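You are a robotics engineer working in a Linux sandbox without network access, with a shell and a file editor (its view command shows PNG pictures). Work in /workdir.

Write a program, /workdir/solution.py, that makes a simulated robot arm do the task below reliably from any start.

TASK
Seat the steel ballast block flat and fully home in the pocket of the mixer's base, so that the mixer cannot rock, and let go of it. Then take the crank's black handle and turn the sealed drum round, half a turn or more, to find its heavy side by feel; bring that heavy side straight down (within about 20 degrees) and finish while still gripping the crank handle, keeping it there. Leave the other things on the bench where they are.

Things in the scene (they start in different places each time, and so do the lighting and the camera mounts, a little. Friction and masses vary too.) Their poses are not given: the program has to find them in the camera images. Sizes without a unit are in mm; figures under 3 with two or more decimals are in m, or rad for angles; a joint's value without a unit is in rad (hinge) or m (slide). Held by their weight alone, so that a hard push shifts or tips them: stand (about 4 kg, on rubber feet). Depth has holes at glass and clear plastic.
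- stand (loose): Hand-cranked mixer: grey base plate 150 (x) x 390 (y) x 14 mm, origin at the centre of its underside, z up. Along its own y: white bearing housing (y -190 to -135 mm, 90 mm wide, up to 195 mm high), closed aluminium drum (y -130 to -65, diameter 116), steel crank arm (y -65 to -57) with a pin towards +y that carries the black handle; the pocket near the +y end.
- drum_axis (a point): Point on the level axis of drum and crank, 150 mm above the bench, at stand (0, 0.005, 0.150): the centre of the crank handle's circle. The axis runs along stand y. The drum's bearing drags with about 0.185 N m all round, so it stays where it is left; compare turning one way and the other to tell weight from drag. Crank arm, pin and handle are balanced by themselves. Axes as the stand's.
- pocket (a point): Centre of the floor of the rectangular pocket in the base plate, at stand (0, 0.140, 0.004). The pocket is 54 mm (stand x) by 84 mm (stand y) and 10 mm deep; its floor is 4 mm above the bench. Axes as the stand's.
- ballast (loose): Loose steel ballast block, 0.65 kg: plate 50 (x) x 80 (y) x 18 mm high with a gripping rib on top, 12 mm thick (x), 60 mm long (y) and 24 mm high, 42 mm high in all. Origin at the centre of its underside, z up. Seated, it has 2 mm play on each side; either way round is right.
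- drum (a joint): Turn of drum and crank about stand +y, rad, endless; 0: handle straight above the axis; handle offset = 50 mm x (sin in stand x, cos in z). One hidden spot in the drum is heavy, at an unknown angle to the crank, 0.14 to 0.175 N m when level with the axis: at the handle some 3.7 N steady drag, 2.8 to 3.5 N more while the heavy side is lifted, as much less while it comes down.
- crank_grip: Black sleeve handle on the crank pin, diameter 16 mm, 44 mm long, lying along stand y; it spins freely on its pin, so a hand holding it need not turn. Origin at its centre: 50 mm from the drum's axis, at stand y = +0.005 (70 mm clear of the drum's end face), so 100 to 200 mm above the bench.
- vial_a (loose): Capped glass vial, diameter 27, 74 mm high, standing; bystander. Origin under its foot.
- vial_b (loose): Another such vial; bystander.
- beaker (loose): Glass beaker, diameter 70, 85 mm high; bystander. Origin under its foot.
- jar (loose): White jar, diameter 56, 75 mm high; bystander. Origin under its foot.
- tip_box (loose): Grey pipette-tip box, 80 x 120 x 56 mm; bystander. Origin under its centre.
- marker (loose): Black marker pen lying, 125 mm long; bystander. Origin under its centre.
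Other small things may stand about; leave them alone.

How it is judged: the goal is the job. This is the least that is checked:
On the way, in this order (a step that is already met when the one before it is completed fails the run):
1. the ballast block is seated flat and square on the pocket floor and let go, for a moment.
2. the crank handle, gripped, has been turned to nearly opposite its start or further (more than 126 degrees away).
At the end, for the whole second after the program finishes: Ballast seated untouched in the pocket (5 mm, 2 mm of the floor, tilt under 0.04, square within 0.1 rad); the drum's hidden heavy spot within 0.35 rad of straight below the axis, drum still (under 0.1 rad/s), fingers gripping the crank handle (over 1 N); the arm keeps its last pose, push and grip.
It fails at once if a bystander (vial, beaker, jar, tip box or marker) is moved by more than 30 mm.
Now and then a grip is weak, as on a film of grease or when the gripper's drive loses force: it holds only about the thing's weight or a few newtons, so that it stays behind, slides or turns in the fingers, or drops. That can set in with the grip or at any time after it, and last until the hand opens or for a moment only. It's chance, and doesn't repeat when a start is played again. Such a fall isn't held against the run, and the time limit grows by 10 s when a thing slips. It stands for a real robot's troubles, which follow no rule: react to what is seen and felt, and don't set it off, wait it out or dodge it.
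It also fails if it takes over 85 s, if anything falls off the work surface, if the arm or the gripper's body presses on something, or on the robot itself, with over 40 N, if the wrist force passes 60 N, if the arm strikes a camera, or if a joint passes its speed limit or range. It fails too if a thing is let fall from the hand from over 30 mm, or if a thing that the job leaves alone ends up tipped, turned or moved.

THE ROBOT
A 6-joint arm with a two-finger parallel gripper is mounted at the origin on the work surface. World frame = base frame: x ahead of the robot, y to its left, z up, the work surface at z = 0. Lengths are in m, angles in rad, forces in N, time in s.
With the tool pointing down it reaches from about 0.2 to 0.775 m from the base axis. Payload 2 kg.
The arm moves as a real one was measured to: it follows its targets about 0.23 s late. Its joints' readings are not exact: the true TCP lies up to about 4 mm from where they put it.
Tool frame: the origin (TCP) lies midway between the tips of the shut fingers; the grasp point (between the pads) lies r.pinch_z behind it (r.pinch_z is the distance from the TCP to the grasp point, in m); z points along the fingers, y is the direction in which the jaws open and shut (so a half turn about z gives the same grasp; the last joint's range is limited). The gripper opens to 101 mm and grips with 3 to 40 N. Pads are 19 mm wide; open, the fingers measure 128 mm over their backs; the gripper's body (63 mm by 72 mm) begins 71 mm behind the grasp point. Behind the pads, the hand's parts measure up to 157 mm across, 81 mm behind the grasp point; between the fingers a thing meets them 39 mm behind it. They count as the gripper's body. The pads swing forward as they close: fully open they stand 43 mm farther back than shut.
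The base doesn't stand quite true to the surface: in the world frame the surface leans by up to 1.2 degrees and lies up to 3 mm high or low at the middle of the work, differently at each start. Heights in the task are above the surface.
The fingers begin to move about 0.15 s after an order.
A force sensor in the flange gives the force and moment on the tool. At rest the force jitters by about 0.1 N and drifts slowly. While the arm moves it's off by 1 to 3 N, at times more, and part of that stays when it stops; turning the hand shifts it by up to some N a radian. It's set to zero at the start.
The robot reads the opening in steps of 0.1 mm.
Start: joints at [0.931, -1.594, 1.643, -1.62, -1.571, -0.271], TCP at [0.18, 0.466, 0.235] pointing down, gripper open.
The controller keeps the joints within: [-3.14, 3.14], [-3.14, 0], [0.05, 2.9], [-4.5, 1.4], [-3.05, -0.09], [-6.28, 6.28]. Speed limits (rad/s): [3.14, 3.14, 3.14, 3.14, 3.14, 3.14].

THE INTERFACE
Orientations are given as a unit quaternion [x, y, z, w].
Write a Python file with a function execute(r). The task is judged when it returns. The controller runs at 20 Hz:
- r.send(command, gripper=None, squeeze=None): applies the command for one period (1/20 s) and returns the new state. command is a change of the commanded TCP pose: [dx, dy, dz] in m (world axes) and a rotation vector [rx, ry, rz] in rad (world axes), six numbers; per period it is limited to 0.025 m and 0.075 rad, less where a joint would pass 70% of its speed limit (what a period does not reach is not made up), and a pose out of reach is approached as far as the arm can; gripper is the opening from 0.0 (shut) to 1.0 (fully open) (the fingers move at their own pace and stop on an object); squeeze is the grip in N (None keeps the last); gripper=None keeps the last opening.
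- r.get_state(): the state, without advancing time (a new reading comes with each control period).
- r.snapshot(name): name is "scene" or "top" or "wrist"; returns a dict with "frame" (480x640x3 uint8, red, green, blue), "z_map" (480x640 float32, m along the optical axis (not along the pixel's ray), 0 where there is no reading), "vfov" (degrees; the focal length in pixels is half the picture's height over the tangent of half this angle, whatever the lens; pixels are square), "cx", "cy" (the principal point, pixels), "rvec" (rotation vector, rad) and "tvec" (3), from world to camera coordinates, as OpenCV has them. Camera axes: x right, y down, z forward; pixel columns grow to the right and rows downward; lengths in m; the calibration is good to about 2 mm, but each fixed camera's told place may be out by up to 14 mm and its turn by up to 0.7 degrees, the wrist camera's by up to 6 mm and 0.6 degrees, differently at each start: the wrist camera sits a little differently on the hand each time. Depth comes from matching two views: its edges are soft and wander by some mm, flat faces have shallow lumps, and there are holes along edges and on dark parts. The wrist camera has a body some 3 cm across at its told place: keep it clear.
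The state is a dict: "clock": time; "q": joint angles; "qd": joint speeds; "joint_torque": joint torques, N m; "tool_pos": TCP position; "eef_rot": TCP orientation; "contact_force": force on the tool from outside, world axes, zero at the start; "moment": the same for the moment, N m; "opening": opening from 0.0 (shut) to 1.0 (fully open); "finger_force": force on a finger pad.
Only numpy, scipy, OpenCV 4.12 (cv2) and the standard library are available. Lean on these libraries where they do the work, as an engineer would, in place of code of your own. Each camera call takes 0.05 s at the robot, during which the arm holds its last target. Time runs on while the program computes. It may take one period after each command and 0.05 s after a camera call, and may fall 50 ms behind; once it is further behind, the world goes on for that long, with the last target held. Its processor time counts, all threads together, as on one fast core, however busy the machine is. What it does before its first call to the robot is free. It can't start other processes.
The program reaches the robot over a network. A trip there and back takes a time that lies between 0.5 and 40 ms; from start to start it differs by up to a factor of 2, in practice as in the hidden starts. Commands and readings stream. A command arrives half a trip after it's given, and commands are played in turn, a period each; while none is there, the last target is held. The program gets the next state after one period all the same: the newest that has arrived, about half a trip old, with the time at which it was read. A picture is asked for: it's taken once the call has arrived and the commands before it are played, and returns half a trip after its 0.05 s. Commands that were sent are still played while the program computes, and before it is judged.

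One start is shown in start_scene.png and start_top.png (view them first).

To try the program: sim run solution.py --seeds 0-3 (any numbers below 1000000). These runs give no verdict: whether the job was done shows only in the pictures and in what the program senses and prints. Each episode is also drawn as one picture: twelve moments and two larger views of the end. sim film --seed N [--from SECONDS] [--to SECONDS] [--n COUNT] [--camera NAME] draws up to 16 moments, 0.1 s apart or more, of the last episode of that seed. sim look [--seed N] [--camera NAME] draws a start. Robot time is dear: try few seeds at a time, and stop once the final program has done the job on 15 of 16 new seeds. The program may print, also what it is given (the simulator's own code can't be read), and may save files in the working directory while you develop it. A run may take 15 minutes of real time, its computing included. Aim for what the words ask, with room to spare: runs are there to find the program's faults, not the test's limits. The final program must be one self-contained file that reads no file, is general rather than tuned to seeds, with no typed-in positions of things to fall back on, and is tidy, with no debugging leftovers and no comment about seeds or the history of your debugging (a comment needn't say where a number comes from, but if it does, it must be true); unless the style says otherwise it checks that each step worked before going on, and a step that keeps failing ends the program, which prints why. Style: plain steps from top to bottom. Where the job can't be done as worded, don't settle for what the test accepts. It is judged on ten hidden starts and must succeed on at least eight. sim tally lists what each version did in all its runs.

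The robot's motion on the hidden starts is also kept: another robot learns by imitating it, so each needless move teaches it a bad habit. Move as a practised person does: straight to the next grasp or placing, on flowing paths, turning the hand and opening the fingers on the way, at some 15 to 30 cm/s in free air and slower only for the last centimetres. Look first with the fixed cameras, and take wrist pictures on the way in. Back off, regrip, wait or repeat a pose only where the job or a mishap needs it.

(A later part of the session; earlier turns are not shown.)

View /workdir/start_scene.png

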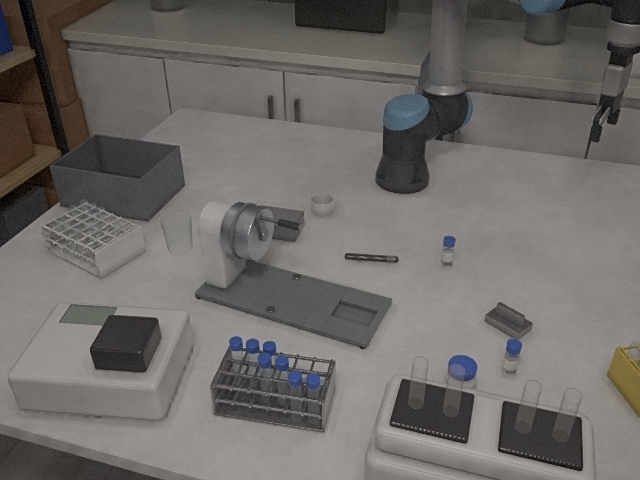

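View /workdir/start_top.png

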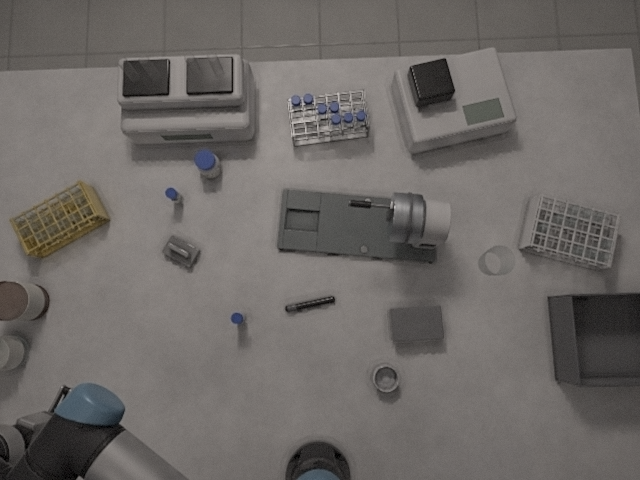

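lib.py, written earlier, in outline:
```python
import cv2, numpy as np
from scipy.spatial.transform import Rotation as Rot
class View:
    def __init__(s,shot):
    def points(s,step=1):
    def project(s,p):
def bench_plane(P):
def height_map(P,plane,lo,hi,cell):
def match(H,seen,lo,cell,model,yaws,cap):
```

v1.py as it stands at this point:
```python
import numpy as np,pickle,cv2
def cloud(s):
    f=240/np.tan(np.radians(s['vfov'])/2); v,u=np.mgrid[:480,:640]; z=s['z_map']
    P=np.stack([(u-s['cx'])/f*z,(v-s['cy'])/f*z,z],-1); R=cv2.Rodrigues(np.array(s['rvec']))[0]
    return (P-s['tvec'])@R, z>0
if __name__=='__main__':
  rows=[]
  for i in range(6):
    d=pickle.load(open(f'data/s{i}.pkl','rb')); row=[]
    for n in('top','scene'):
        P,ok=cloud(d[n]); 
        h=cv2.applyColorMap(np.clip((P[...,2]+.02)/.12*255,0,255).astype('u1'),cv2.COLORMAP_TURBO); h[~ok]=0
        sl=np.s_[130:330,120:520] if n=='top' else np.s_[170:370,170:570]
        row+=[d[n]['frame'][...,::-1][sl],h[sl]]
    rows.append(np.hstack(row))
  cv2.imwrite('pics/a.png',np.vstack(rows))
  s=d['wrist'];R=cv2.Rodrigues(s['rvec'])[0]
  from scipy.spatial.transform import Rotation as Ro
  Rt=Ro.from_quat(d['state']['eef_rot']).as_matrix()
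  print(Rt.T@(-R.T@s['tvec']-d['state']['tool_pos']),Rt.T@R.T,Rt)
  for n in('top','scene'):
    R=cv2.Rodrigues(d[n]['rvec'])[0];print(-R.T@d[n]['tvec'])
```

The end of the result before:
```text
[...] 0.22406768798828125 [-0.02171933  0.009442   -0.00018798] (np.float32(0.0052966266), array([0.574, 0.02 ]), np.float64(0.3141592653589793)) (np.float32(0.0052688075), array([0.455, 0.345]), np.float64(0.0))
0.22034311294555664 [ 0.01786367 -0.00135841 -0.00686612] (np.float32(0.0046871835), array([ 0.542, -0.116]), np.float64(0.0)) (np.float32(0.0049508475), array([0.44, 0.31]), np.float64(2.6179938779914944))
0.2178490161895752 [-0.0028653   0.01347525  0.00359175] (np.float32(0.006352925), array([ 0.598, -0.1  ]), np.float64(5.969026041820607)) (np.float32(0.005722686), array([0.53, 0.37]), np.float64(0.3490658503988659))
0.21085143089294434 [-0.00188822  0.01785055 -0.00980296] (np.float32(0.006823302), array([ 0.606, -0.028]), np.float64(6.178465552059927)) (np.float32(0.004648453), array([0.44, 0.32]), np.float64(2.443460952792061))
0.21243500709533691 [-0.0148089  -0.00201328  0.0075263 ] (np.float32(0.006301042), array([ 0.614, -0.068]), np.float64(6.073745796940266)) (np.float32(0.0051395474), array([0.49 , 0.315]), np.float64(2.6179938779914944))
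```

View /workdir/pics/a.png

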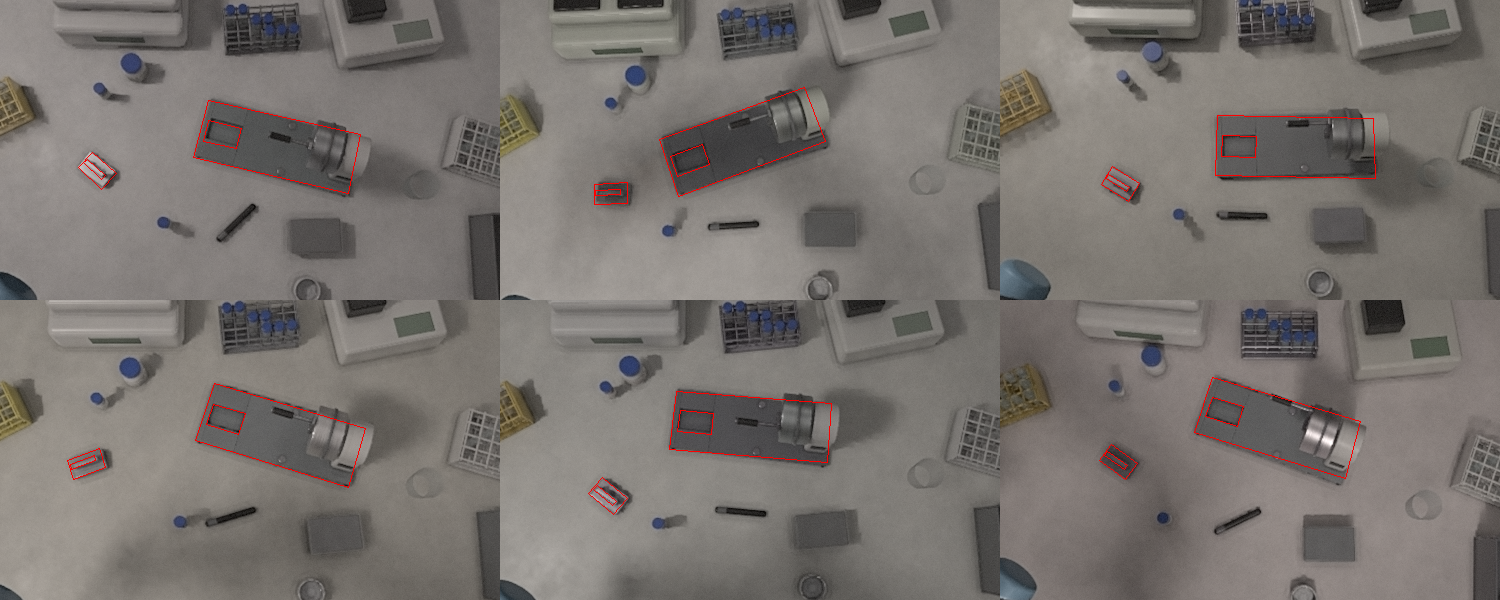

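```bash
cd /workdir; cat > ex1_body.py <<'E'
import pickle,os
def down(yaw): return Rot.from_euler('z',yaw+np.pi/2)*Rot.from_euler('x',np.pi)
def execute(r):
    s=r.get_state(); C=dict(p=s['tool_pos'].copy(),R=Rot.from_quat(s['eef_rot'])); log=[];shots={};tag=['']
    def step(p,R,g=None):
        s=r.send(np.r_[p-C['p'],(R*C['R'].inv()).as_rotvec()],gripper=g);C['p']=p.copy();C['R']=R
        log.append(dict(s,cmd=p.copy(),tag=tag[0]));return s
    def move(p,R,T,g=None,snap=None):
        p0=C['p'];R0=C['R'];w=(R*R0.inv()).as_rotvec();n=int(T*20)
        for i in range(1,n+1):
            u=i/n;u=u**3*(10-15*u+6*u*u);step(p0+(p-p0)*u,Rot.from_rotvec(w*u)*R0,g)
            if snap and i==int(n*.75): shot(snap)
    def hold(n):
        for i in range(n): step(C['p'],C['R'])
    def shot(n):
        a=r.get_state();sh=r.snapshot('wrist');shots[n]=dict(sh,before=a,after=r.get_state())
    top=r.snapshot('top');pl,st,b,H=coarse(top);shots['top']=top
    by=(b[2]+np.pi/2)%np.pi-np.pi/2
    move(np.r_[b[1],.12],down(by),2,.45,'b_move');hold(10);shot('b_hi')
    move(np.r_[b[1],.07],down(by),.6);hold(10);shot('b_lo')
    Rs=Rot.from_euler('z',st[2]);o=np.r_[st[1],0]
    move(o+Rs.apply([0,.14,.12]),down(st[2]),2,.12,'p_move');hold(10);shot('p_hi')
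    move(o+Rs.apply([0,.14,.075]),down(st[2]),.6);hold(10);shot('p_lo')
    move(o+Rs.apply([0,.08,.24]),down(st[2]),1.5,.5);hold(10);shot('h')
    c=np.array([0,.11,.15]);pt=lambda a:o+Rs.apply(c+.05*np.array([np.sin(a),0,np.cos(a)]))
    move(pt(0),down(st[2]),1);tag[0]='rest';hold(20)
    for T,sg in((5,1),(5,-1),(10,1),(10,-1),(5,1),(5,1)):
        tag[0]=f'c{T}_{sg}'
        for i in range(1,T*20+1): step(pt(sg*2*np.pi*i/T/20),C['R'])
        tag[0]='rest';hold(20)
    pickle.dump(dict(log=log,shots=shots,st=st,b=b,pl=pl),open(f'data/e1_{int(st[1][0]*1000)}_{int(b[1][0]*1000)}.pkl','wb'))
E
(sed '/^if __name__/,$d' lib.py; cat ex1_body.py) > ex1.py; sim run ex1.py --seeds 0-2; ls data
```

```text
seed 0: ran (59.22 s, 0.28 s of it while the program computed)
  peaks (forces smoothed over 0.04 s; joint_speed as a share of its limit): {'wrist_N': 1.03, 'joint_speed': 0.36}
seed 1: ran (59.19 s, 0.27 s of it while the program computed)
  peaks (forces smoothed over 0.04 s; joint_speed as a share of its limit): {'wrist_N': 0.88, 'joint_speed': 0.26}
seed 2: ran (59.2 s, 0.28 s of it while the program computed)
  peaks (forces smoothed over 0.04 s; joint_speed as a share of its limit): {'wrist_N': 1.0, 'joint_speed': 0.3}
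seed 0 drawn, picture: /workdir/pics/film_9_0.png
seed 1 drawn, picture: /workdir/pics/film_9_1.png
seed 2 drawn, picture: /workdir/pics/film_9_2.png
3 run
e1_574_454.pkl
e1_574_510.pkl
e1_598_530.pkl
s0.pkl
s1.pkl
s2.pkl
s3.pkl
s4.pkl
s5.pkl
```

```bash
cd /workdir; cat > plot.py <<'E'
import cv2,numpy as np
COL=[(0,0,255),(0,160,0),(255,0,0),(0,0,0),(200,0,200),(0,160,200)]
def panel(x,Y,title='',w=1500,h=200,dots=False):
    im=np.full((h,w,3),255,'u1');Y=np.asarray(Y,float).reshape(len(x),-1);x=np.asarray(x,float)
    lo,hi=np.nanmin(Y),np.nanmax(Y);hi+=1e-9
    X=50+(x-x.min())/(np.ptp(x)+1e-9)*(w-60);fy=lambda y:h-15-(y-lo)/(hi-lo)*(h-30)
    for y in np.linspace(lo,hi,5): cv2.line(im,(50,int(fy(y))),(w,int(fy(y))),(225,)*3);cv2.putText(im,f'{y:.3g}',(0,int(fy(y))),0,.4,(0,0,0))
    if lo<0<hi: cv2.line(im,(50,int(fy(0))),(w,int(fy(0))),(150,)*3)
    for t in np.linspace(x.min(),x.max(),11): cv2.putText(im,f'{t:.1f}',(int(40+(t-x.min())/np.ptp(x)*(w-70)),h-2),0,.35,(0,0,0))
    for k in range(Y.shape[1]):
        q=np.c_[X,fy(Y[:,k])];q=q[np.isfinite(q).all(1)].astype('i4')
        if dots:
            for p in q: cv2.circle(im,tuple(map(int,p)),1,COL[k%6],-1)
        else: cv2.polylines(im,[q],False,COL[k%6],1,cv2.LINE_AA)
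    cv2.putText(im,title,(60,12),0,.45,(0,0,0));return im
E
cat > v2.py <<'E'
import pickle,glob;from plot import *;from lib import *
ims=[];rows=[]
for f in sorted(glob.glob('data/e1*')):
    d=pickle.load(open(f,'rb'));L=d['log'];g=lambda k:np.array([l[k] for l in L]);t=g('clock')
    ims+=[panel(t,g('contact_force'),'F'),panel(t,g('moment'),'M',h=150)]
    S=d['shots'];rows.append(np.hstack([S[k]['frame'][...,::-1] for k in('b_move','p_hi','h')]))
ims+=[panel(t,g('qd'),'qd'),panel(t,g('tool_pos')-g('cmd'),'lag')]
cv2.imwrite('pics/a.png',np.vstack(ims));cv2.imwrite('pics/b.png',np.vstack(rows))
E
python3 v2.py
```

View /workdir/pics/a.png

View /workdir/pics/b.png

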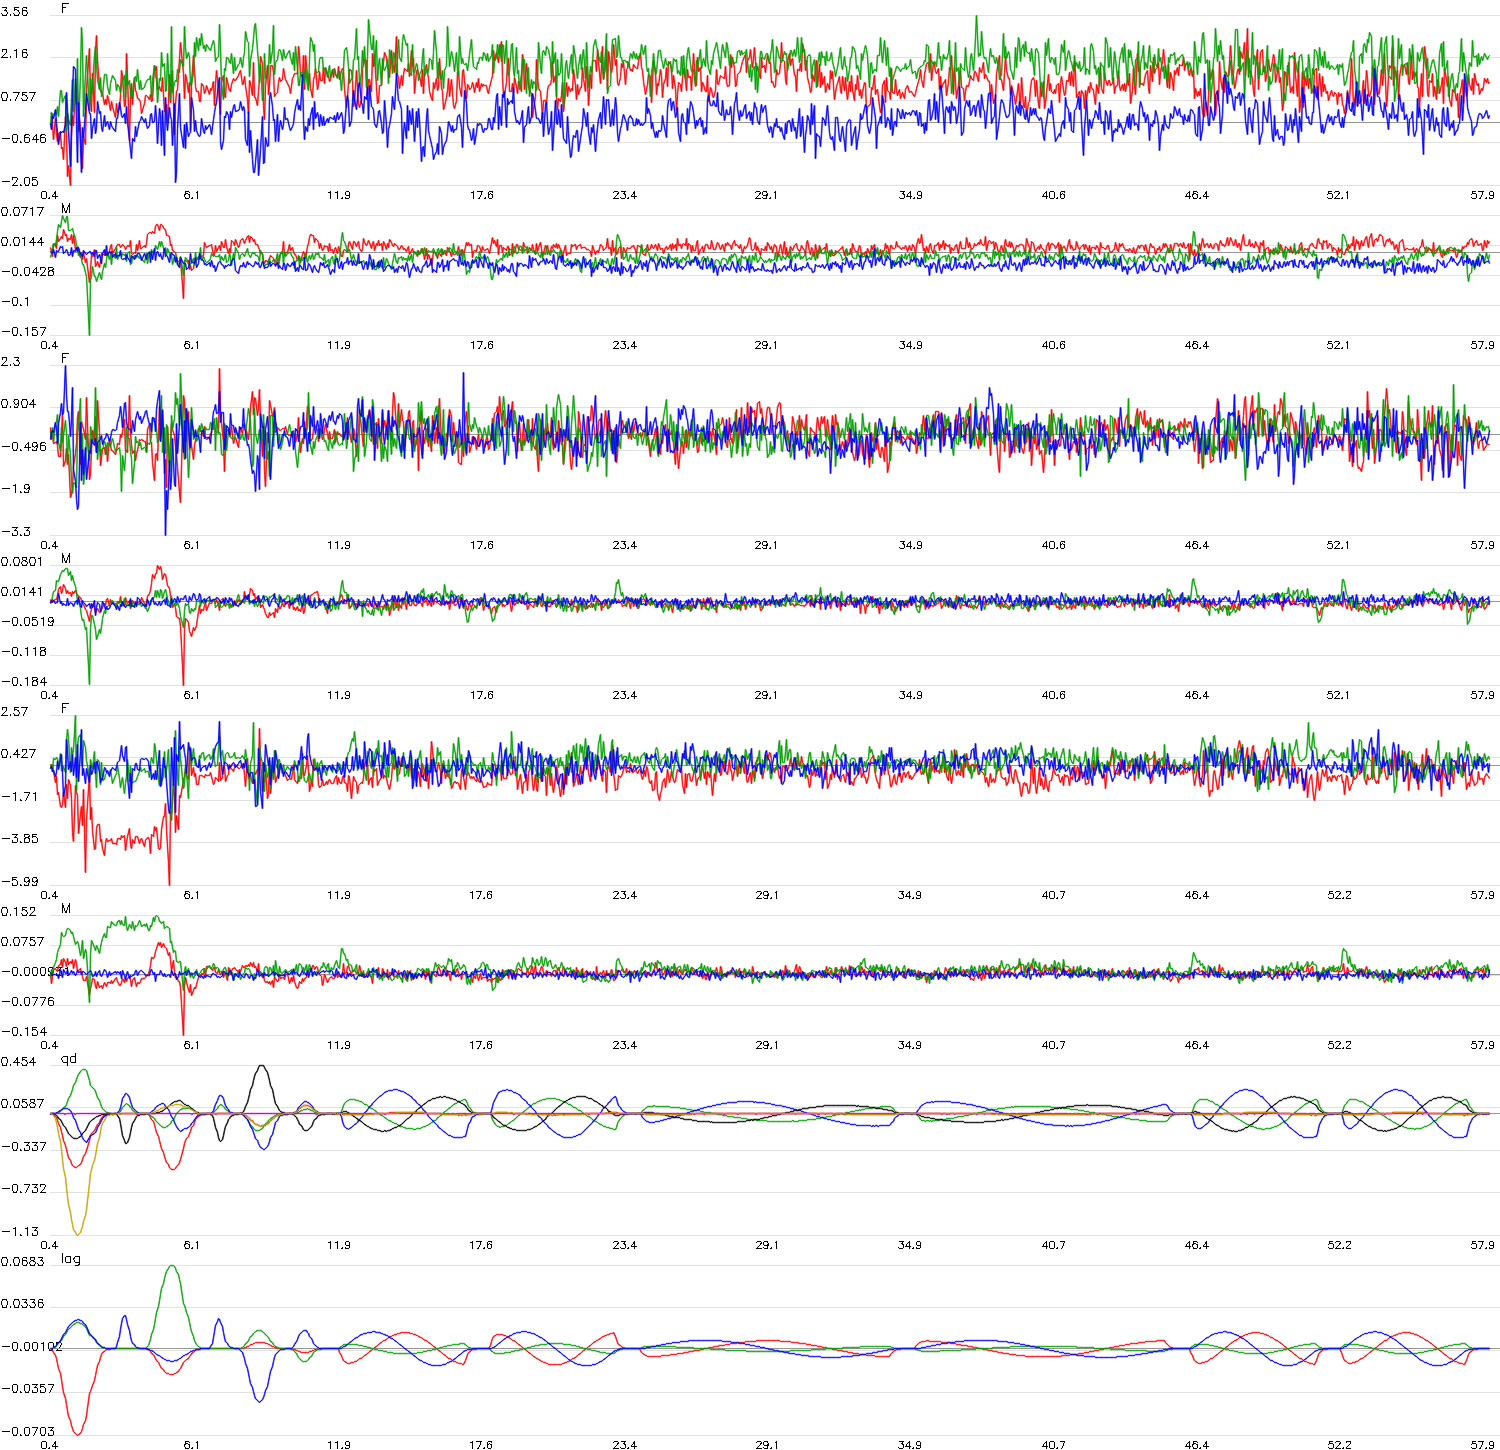

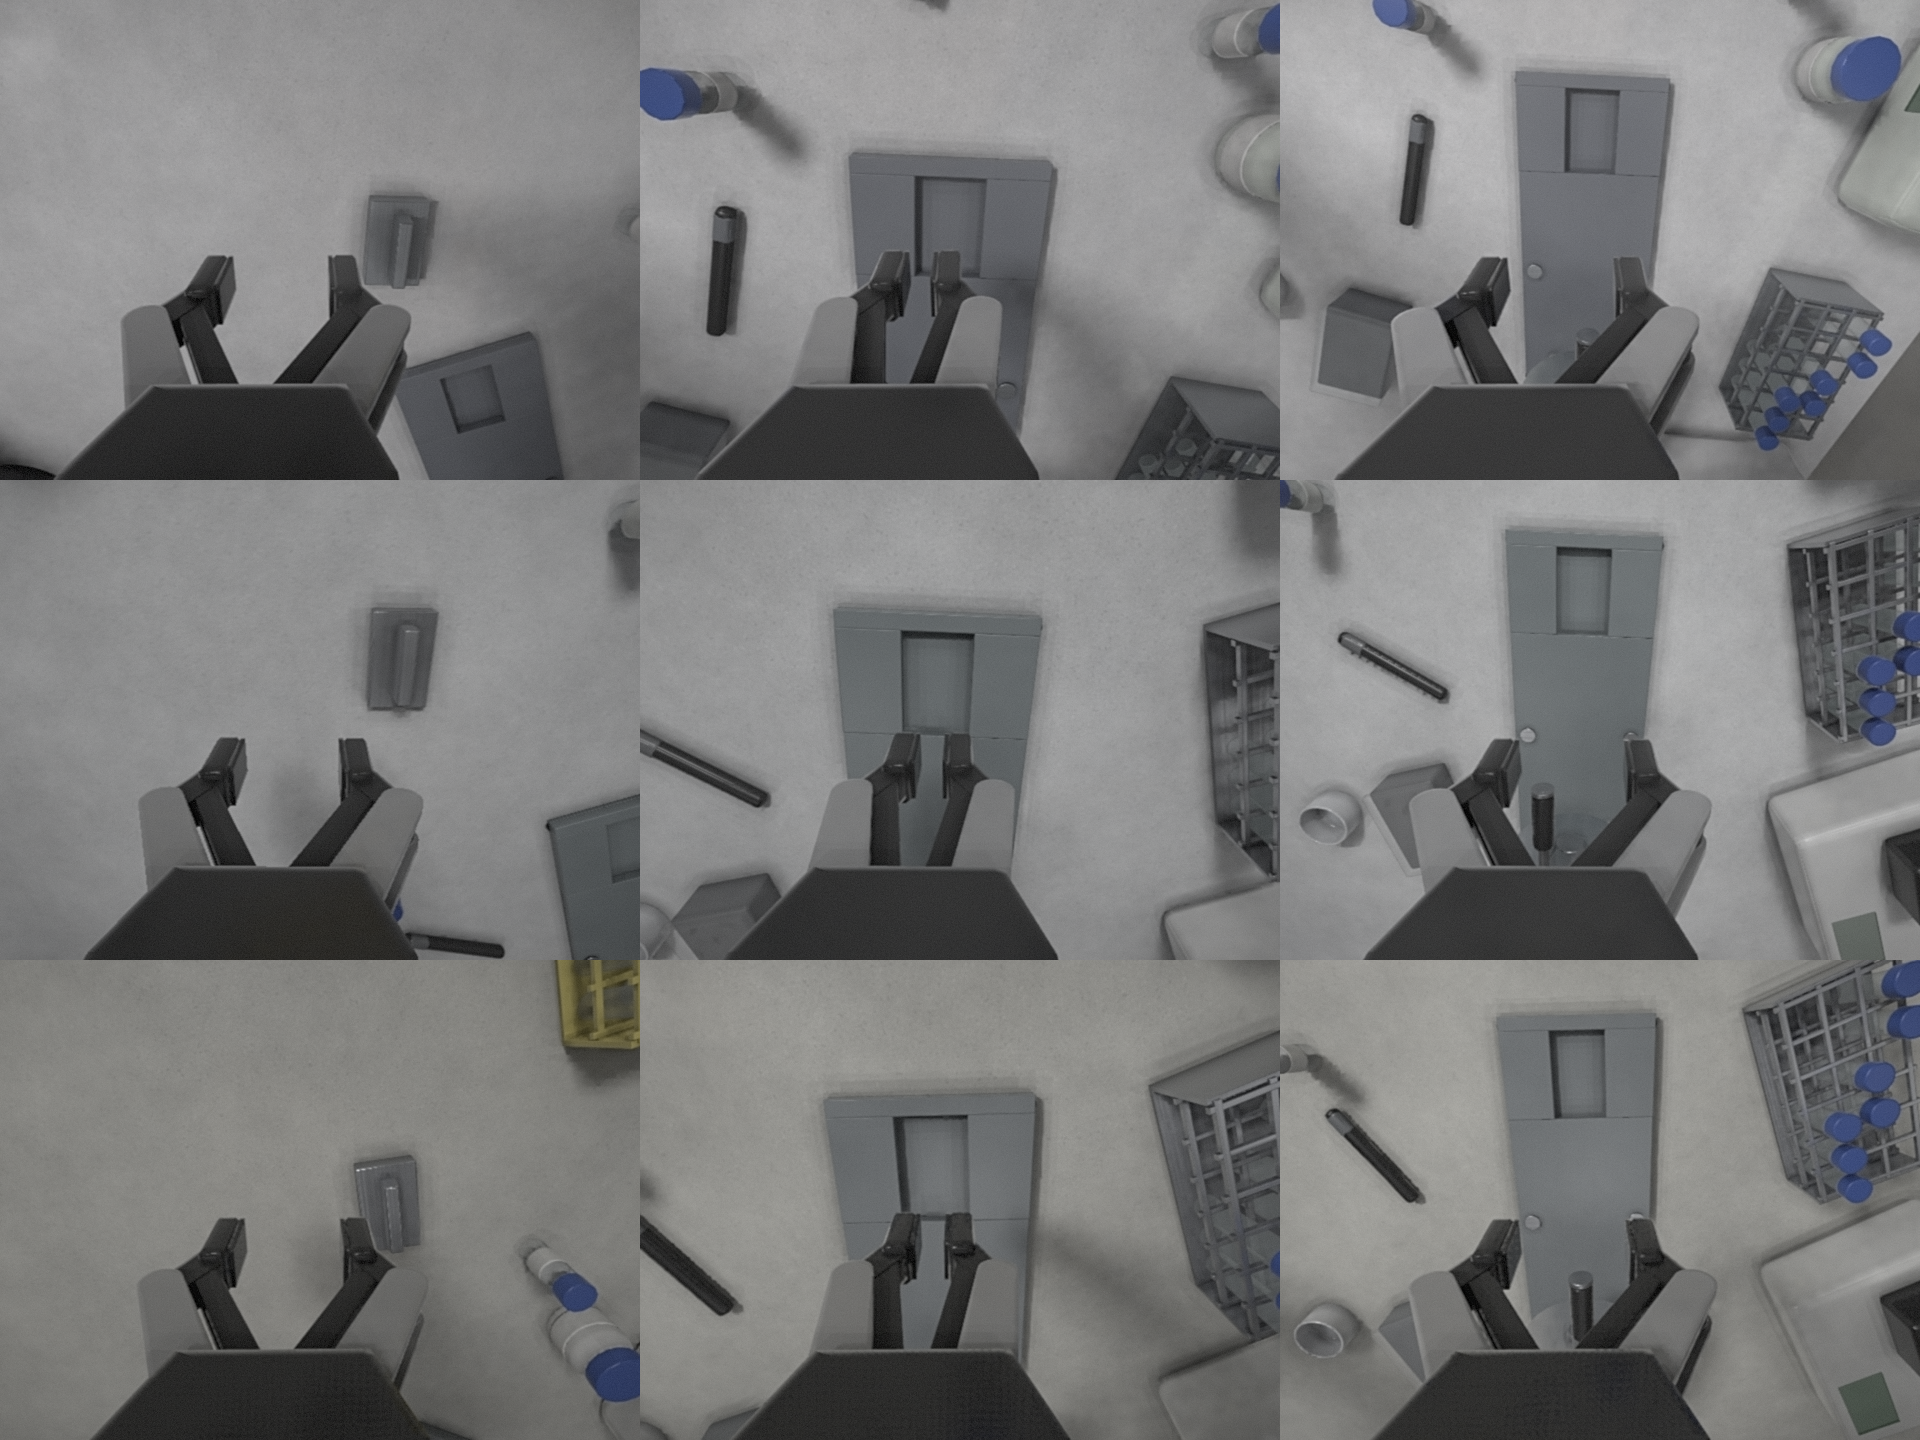

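```bash
cd /workdir; cat > v3.py <<'E'
import pickle,glob;from plot import *;from lib import *;from v1 import cloud
rows=[]
for f in sorted(glob.glob('data/e1*')):
    d=pickle.load(open(f,'rb'));S=d['shots'];row=[];r2=[]
    for k in('b_hi','b_lo','p_lo','h'):
        P,ok=cloud(S[k]);pl=bench_plane(P[ok]);h=P[...,2]-P[...,:2]@pl[:2]-pl[2]
        print(k,pl,pl@[*S[k]['after']['tool_pos'][:2],1])
        c=cv2.applyColorMap(np.clip((h+.005)/(.05 if k!='h' else .25)*255,0,255).astype('u1'),cv2.COLORMAP_TURBO);c[~ok]=0
        sl=np.s_[90:390,100:500];row.append(S[k]['frame'][...,::-1][sl]);r2.append(c[sl])
    rows+=[np.hstack(row),np.hstack(r2)]
    for k in('b_move','p_move','b_hi'):
        s=S[k];v=View(s)
        for w in('before','after'):
            st=s[w];print(k,w,st['clock'],Rot.from_quat(st['eef_rot']).inv().apply(v.eye-st['tool_pos']))
    L=d['log'];g=lambda k:np.array([l[k] for l in L]);tg=g('tag');F=g('contact_force');Rs=Rot.from_euler('z',d['st'][2])
    idx=np.flatnonzero(tg[1:]!=tg[:-1])+1;p=Rs.inv().apply(g('tool_pos')-np.r_[d['st'][1],.15]);th=np.arctan2(p[:,0],p[:,2]);F=Rs.inv().apply(F)
    for a,b in zip(idx,list(idx[1:])+[len(tg)]):
        if tg[a]=='rest': print('   rest',F[a+8:b].mean(0).round(2),F[a+8:b].std(0).round(2));continue
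        ft=F[a:b,0]*np.cos(th[a:b])-F[a:b,2]*np.sin(th[a:b]);A=np.c_[np.cos(th[a:b]),-np.sin(th[a:b]),np.ones(b-a)]
        print(tg[a],np.linalg.lstsq(A,ft,rcond=None)[0].round(2),F[a:b].mean(0).round(2))
cv2.imwrite('pics/a.png',np.vstack(rows))
E
python3 v3.py
```

View /workdir/pics/a.png

```text
b_hi [-0.01597008 -0.00301319  0.01100461] 0.002714599741224878
b_lo [-0.01604506 -0.00308129  0.01098825] 0.002640217716098672
p_lo [-0.01458055 -0.00481537  0.01015301] 0.001715717191353711
h [-0.01469439 -0.00497757  0.00996722] 0.0014574089697000844
b_move before 1.8167 [ 0.08440874  0.01522405 -0.1728616 ]
b_move after 1.875 [ 0.08878326  0.00431236 -0.17784586]
p_move before 5.575 [ 0.08373788  0.01361215 -0.17391946]
p_move after 5.6333 [ 0.09252065  0.01366805 -0.17175792]
b_hi before 2.875 [ 0.08502971  0.01360544 -0.17359708]
b_hi after 2.925 [ 0.08504422  0.01357757 -0.17360987]
   rest [2.04 1.11 0.12] [0.17 0.14 0.11]
c5_1 [ 1.99 -0.04 -0.4 ] [1.99 1.49 0.06]
   rest [ 1.77  1.61 -0.18] [0.14 0.17 0.2 ]
c5_-1 [1.95 0.   0.37] [1.94 1.43 0.09]
   rest [2.35 1.49 0.05] [0.18 0.14 0.13]
c10_1 [ 2.15  0.   -0.31] [2.03 1.51 0.06]
   rest [1.51 1.41 0.29] [0.14 0.11 0.09]
c10_-1 [1.91 0.23 0.23] [1.88 1.53 0.21]
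   rest [2.35 1.39 0.22] [0.19 0.11 0.15]
c5_1 [ 2.07  0.39 -0.4 ] [1.98 1.37 0.29]
   rest [1.43 1.47 0.14] [0.11 0.12 0.14]
c5_1 [ 1.73  0.32 -0.35] [1.79 1.45 0.31]
   rest [1.86 1.65 0.2 ] [0.17 0.11 0.13]
b_hi [ 0.01081644  0.01072316 -0.00421077] 0.0050582622384661505
b_lo [ 0.0108403   0.010528   -0.00428321] 0.004930111799419559
p_lo [ 0.01264032  0.01150544 -0.00698018] 0.0010682947365075485
h [ 0.01245749  0.01190665 -0.00655151] 0.0005478159022112936
b_move before 1.825 [ 0.08558027  0.01594357 -0.17286917]
b_move after 1.8833 [ 8.16507419e-02  1.35812905e-04 -1.77869546e-01]
p_move before 5.5833 [ 0.08336953  0.01454961 -0.17393089]
p_move after 5.6417 [ 0.09472752  0.00835727 -0.17176692]
b_hi before 2.8833 [ 0.08502072  0.01360456 -0.17360375]
b_hi after 2.9333 [ 0.08500984  0.01356043 -0.17361632]
   rest [ 0.08 -0.24  0.51] [0.16 0.17 0.13]
c5_1 [ 0.07  0.23 -0.18] [0.13 0.03 0.17]
   rest [-0.24  0.11 -0.29] [0.19 0.17 0.14]
c5_-1 [0.05 0.01 0.26] [0.08 0.02 0.01]
   rest [0.18 0.03 0.3 ] [0.18 0.2  0.16]
c10_1 [ 0.08 -0.09 -0.36] [ 0.03 -0.06 -0.01]
   rest [-0.15  0.08 -0.23] [0.1  0.1  0.16]
c10_-1 [-0.05  0.05  0.3 ] [ 0.01  0.1  -0.01]
   rest [ 0.3   0.1  -0.17] [0.12 0.17 0.15]
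c5_1 [ 0.12 -0.1  -0.33] [ 0.1   0.11 -0.14]
   rest [-0.19  0.18 -0.2 ] [0.12 0.17 0.14]
c5_1 [-0.09 -0.11 -0.31] [-0.06  0.12 -0.17]
   rest [-0.3   0.16 -0.04] [0.24 0.14 0.13]
b_hi [-0.00408878  0.00722609  0.00881078] 0.009317859296374596
b_lo [-0.00419683  0.00745569  0.00879904] 0.009333373433527092
p_lo [-0.00469027  0.01064538  0.00833377] 0.005679003251897731
h [-0.00535331  0.01088411  0.00860822] 0.005014490053924959
b_move before 1.8333 [ 0.08409534  0.01531693 -0.17284642]
b_move after 1.8917 [ 0.09076639  0.00390402 -0.17786727]
p_move before 5.6 [ 0.08502435  0.01360759 -0.17359182]
p_move after 5.65 [ 0.09709248  0.00539756 -0.17172542]
b_hi before 2.8917 [ 0.0850292   0.01360315 -0.17358926]
b_hi after 2.9417 [ 0.08504906  0.01358003 -0.17360634]
   rest [-0.69 -0.4  -0.08] [0.14 0.14 0.15]
c5_1 [-0.49  0.02 -0.35] [-0.5   0.03  0.03]
   rest [-0.8  -0.31 -0.36] [0.17 0.19 0.18]
c5_-1 [-0.52  0.08  0.16] [-0.49  0.1   0.01]
   rest [-0.3   0.24 -0.06] [0.16 0.18 0.14]
c10_1 [-0.35  0.1  -0.26] [-0.41  0.11  0.08]
   rest [-0.54  0.06  0.14] [0.14 0.13 0.16]
c10_-1 [-0.46  0.1   0.37] [-0.39  0.11  0.07]
   rest [-0.21 -0.01 -0.15] [0.16 0.18 0.12]
c5_1 [-0.42  0.03 -0.38] [-0.35  0.27 -0.01]
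   rest [-0.7   0.4  -0.07] [0.17 0.11 0.14]
c5_1 [-0.34  0.16 -0.34] [-0.33  0.02  0.08]
   rest [-0.69  0.12  0.08] [0.18 0.22 0.23]
```

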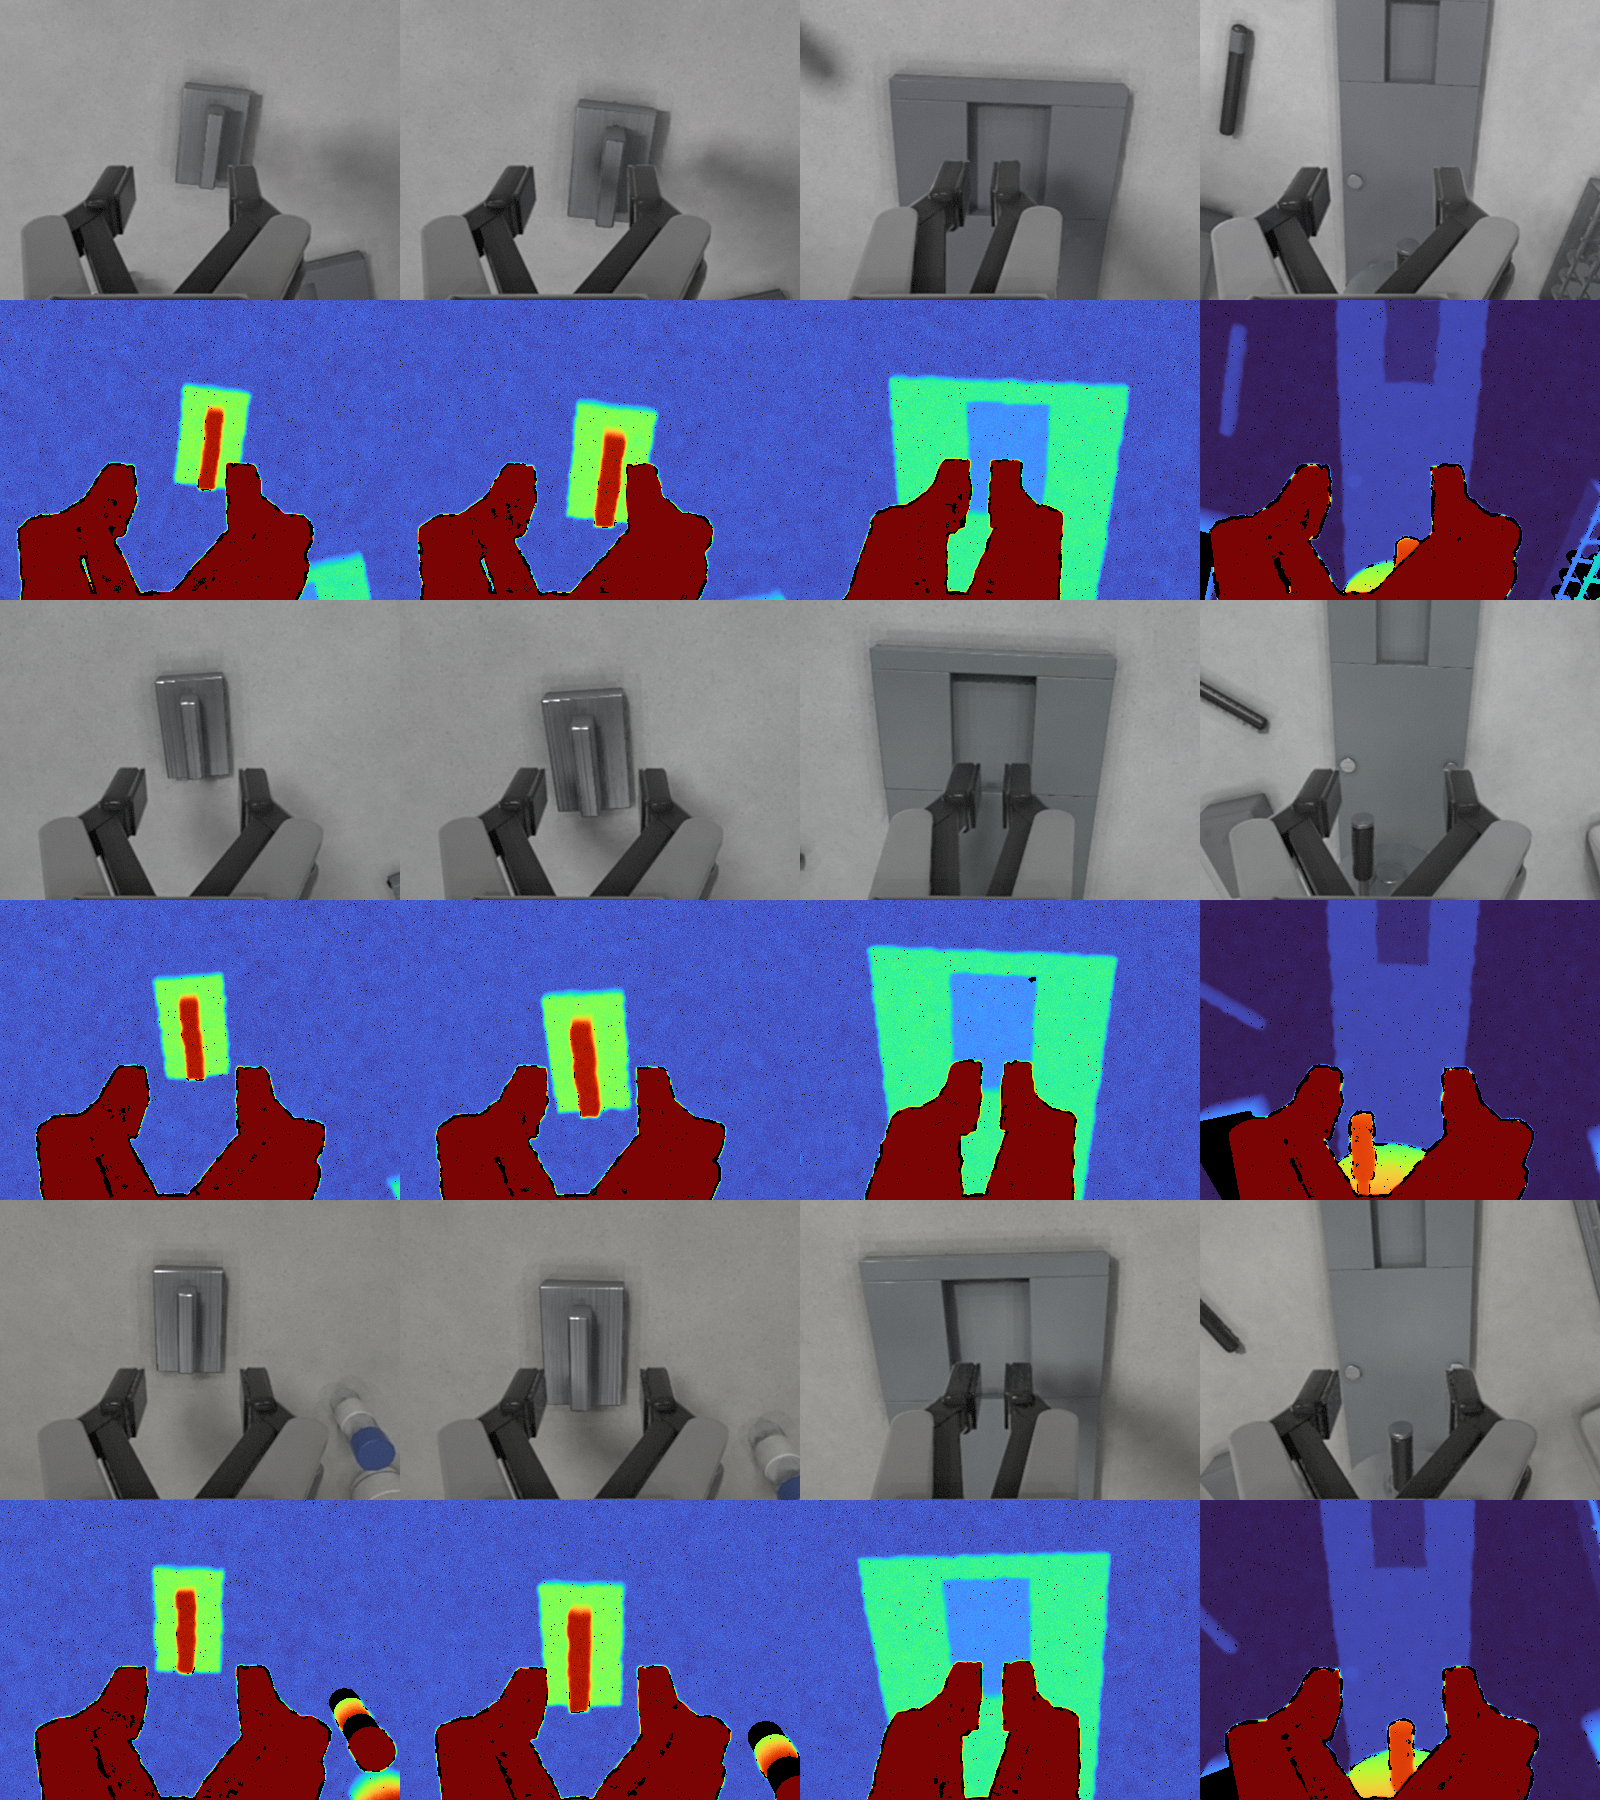

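```bash
cd /workdir; cat > v4.py <<'E'
import pickle,glob;from plot import *;from lib import *
rows=[]
for f in sorted(glob.glob('data/e1*')):
    d=pickle.load(open(f,'rb'));S=d['shots'];row=[]
    for k in('b_hi','p_hi'):
        st=S[k]['after'];P=Rot.from_quat(st['eef_rot']).inv().apply(View(S[k]).points()-st['tool_pos'])*1000
        P=P[(P[:,2]<30)&(P[:,2]>-70)];print(k,st['opening'])
        for a in(0,1):
            im=np.full((450,450,3),255,'u1')
            for g in range(-50,51,10): cv2.line(im,(225+g*4,0),(225+g*4,450),(200,200,200 if g else 0));cv2.line(im,(0,300+g*4),(450,300+g*4),(200,200,200 if g else 0))
            u=(225+P[:,a]*4).astype(int);v=(300+P[:,2]*4).astype(int);m=(u>=0)&(u<450)&(v>=0)&(v<450);im[v[m],u[m]]=0;row.append(im)
    rows.append(np.hstack(row))
cv2.imwrite('pics/a.png',np.vstack(rows))
E
python3 v4.py
```

View /workdir/pics/a.png

```text
b_hi 0.4498710317460317
p_hi 0.11960317460317459
b_hi 0.4498710317460317
p_hi 0.11960317460317459
b_hi 0.4498710317460317
p_hi 0.11960317460317459
```

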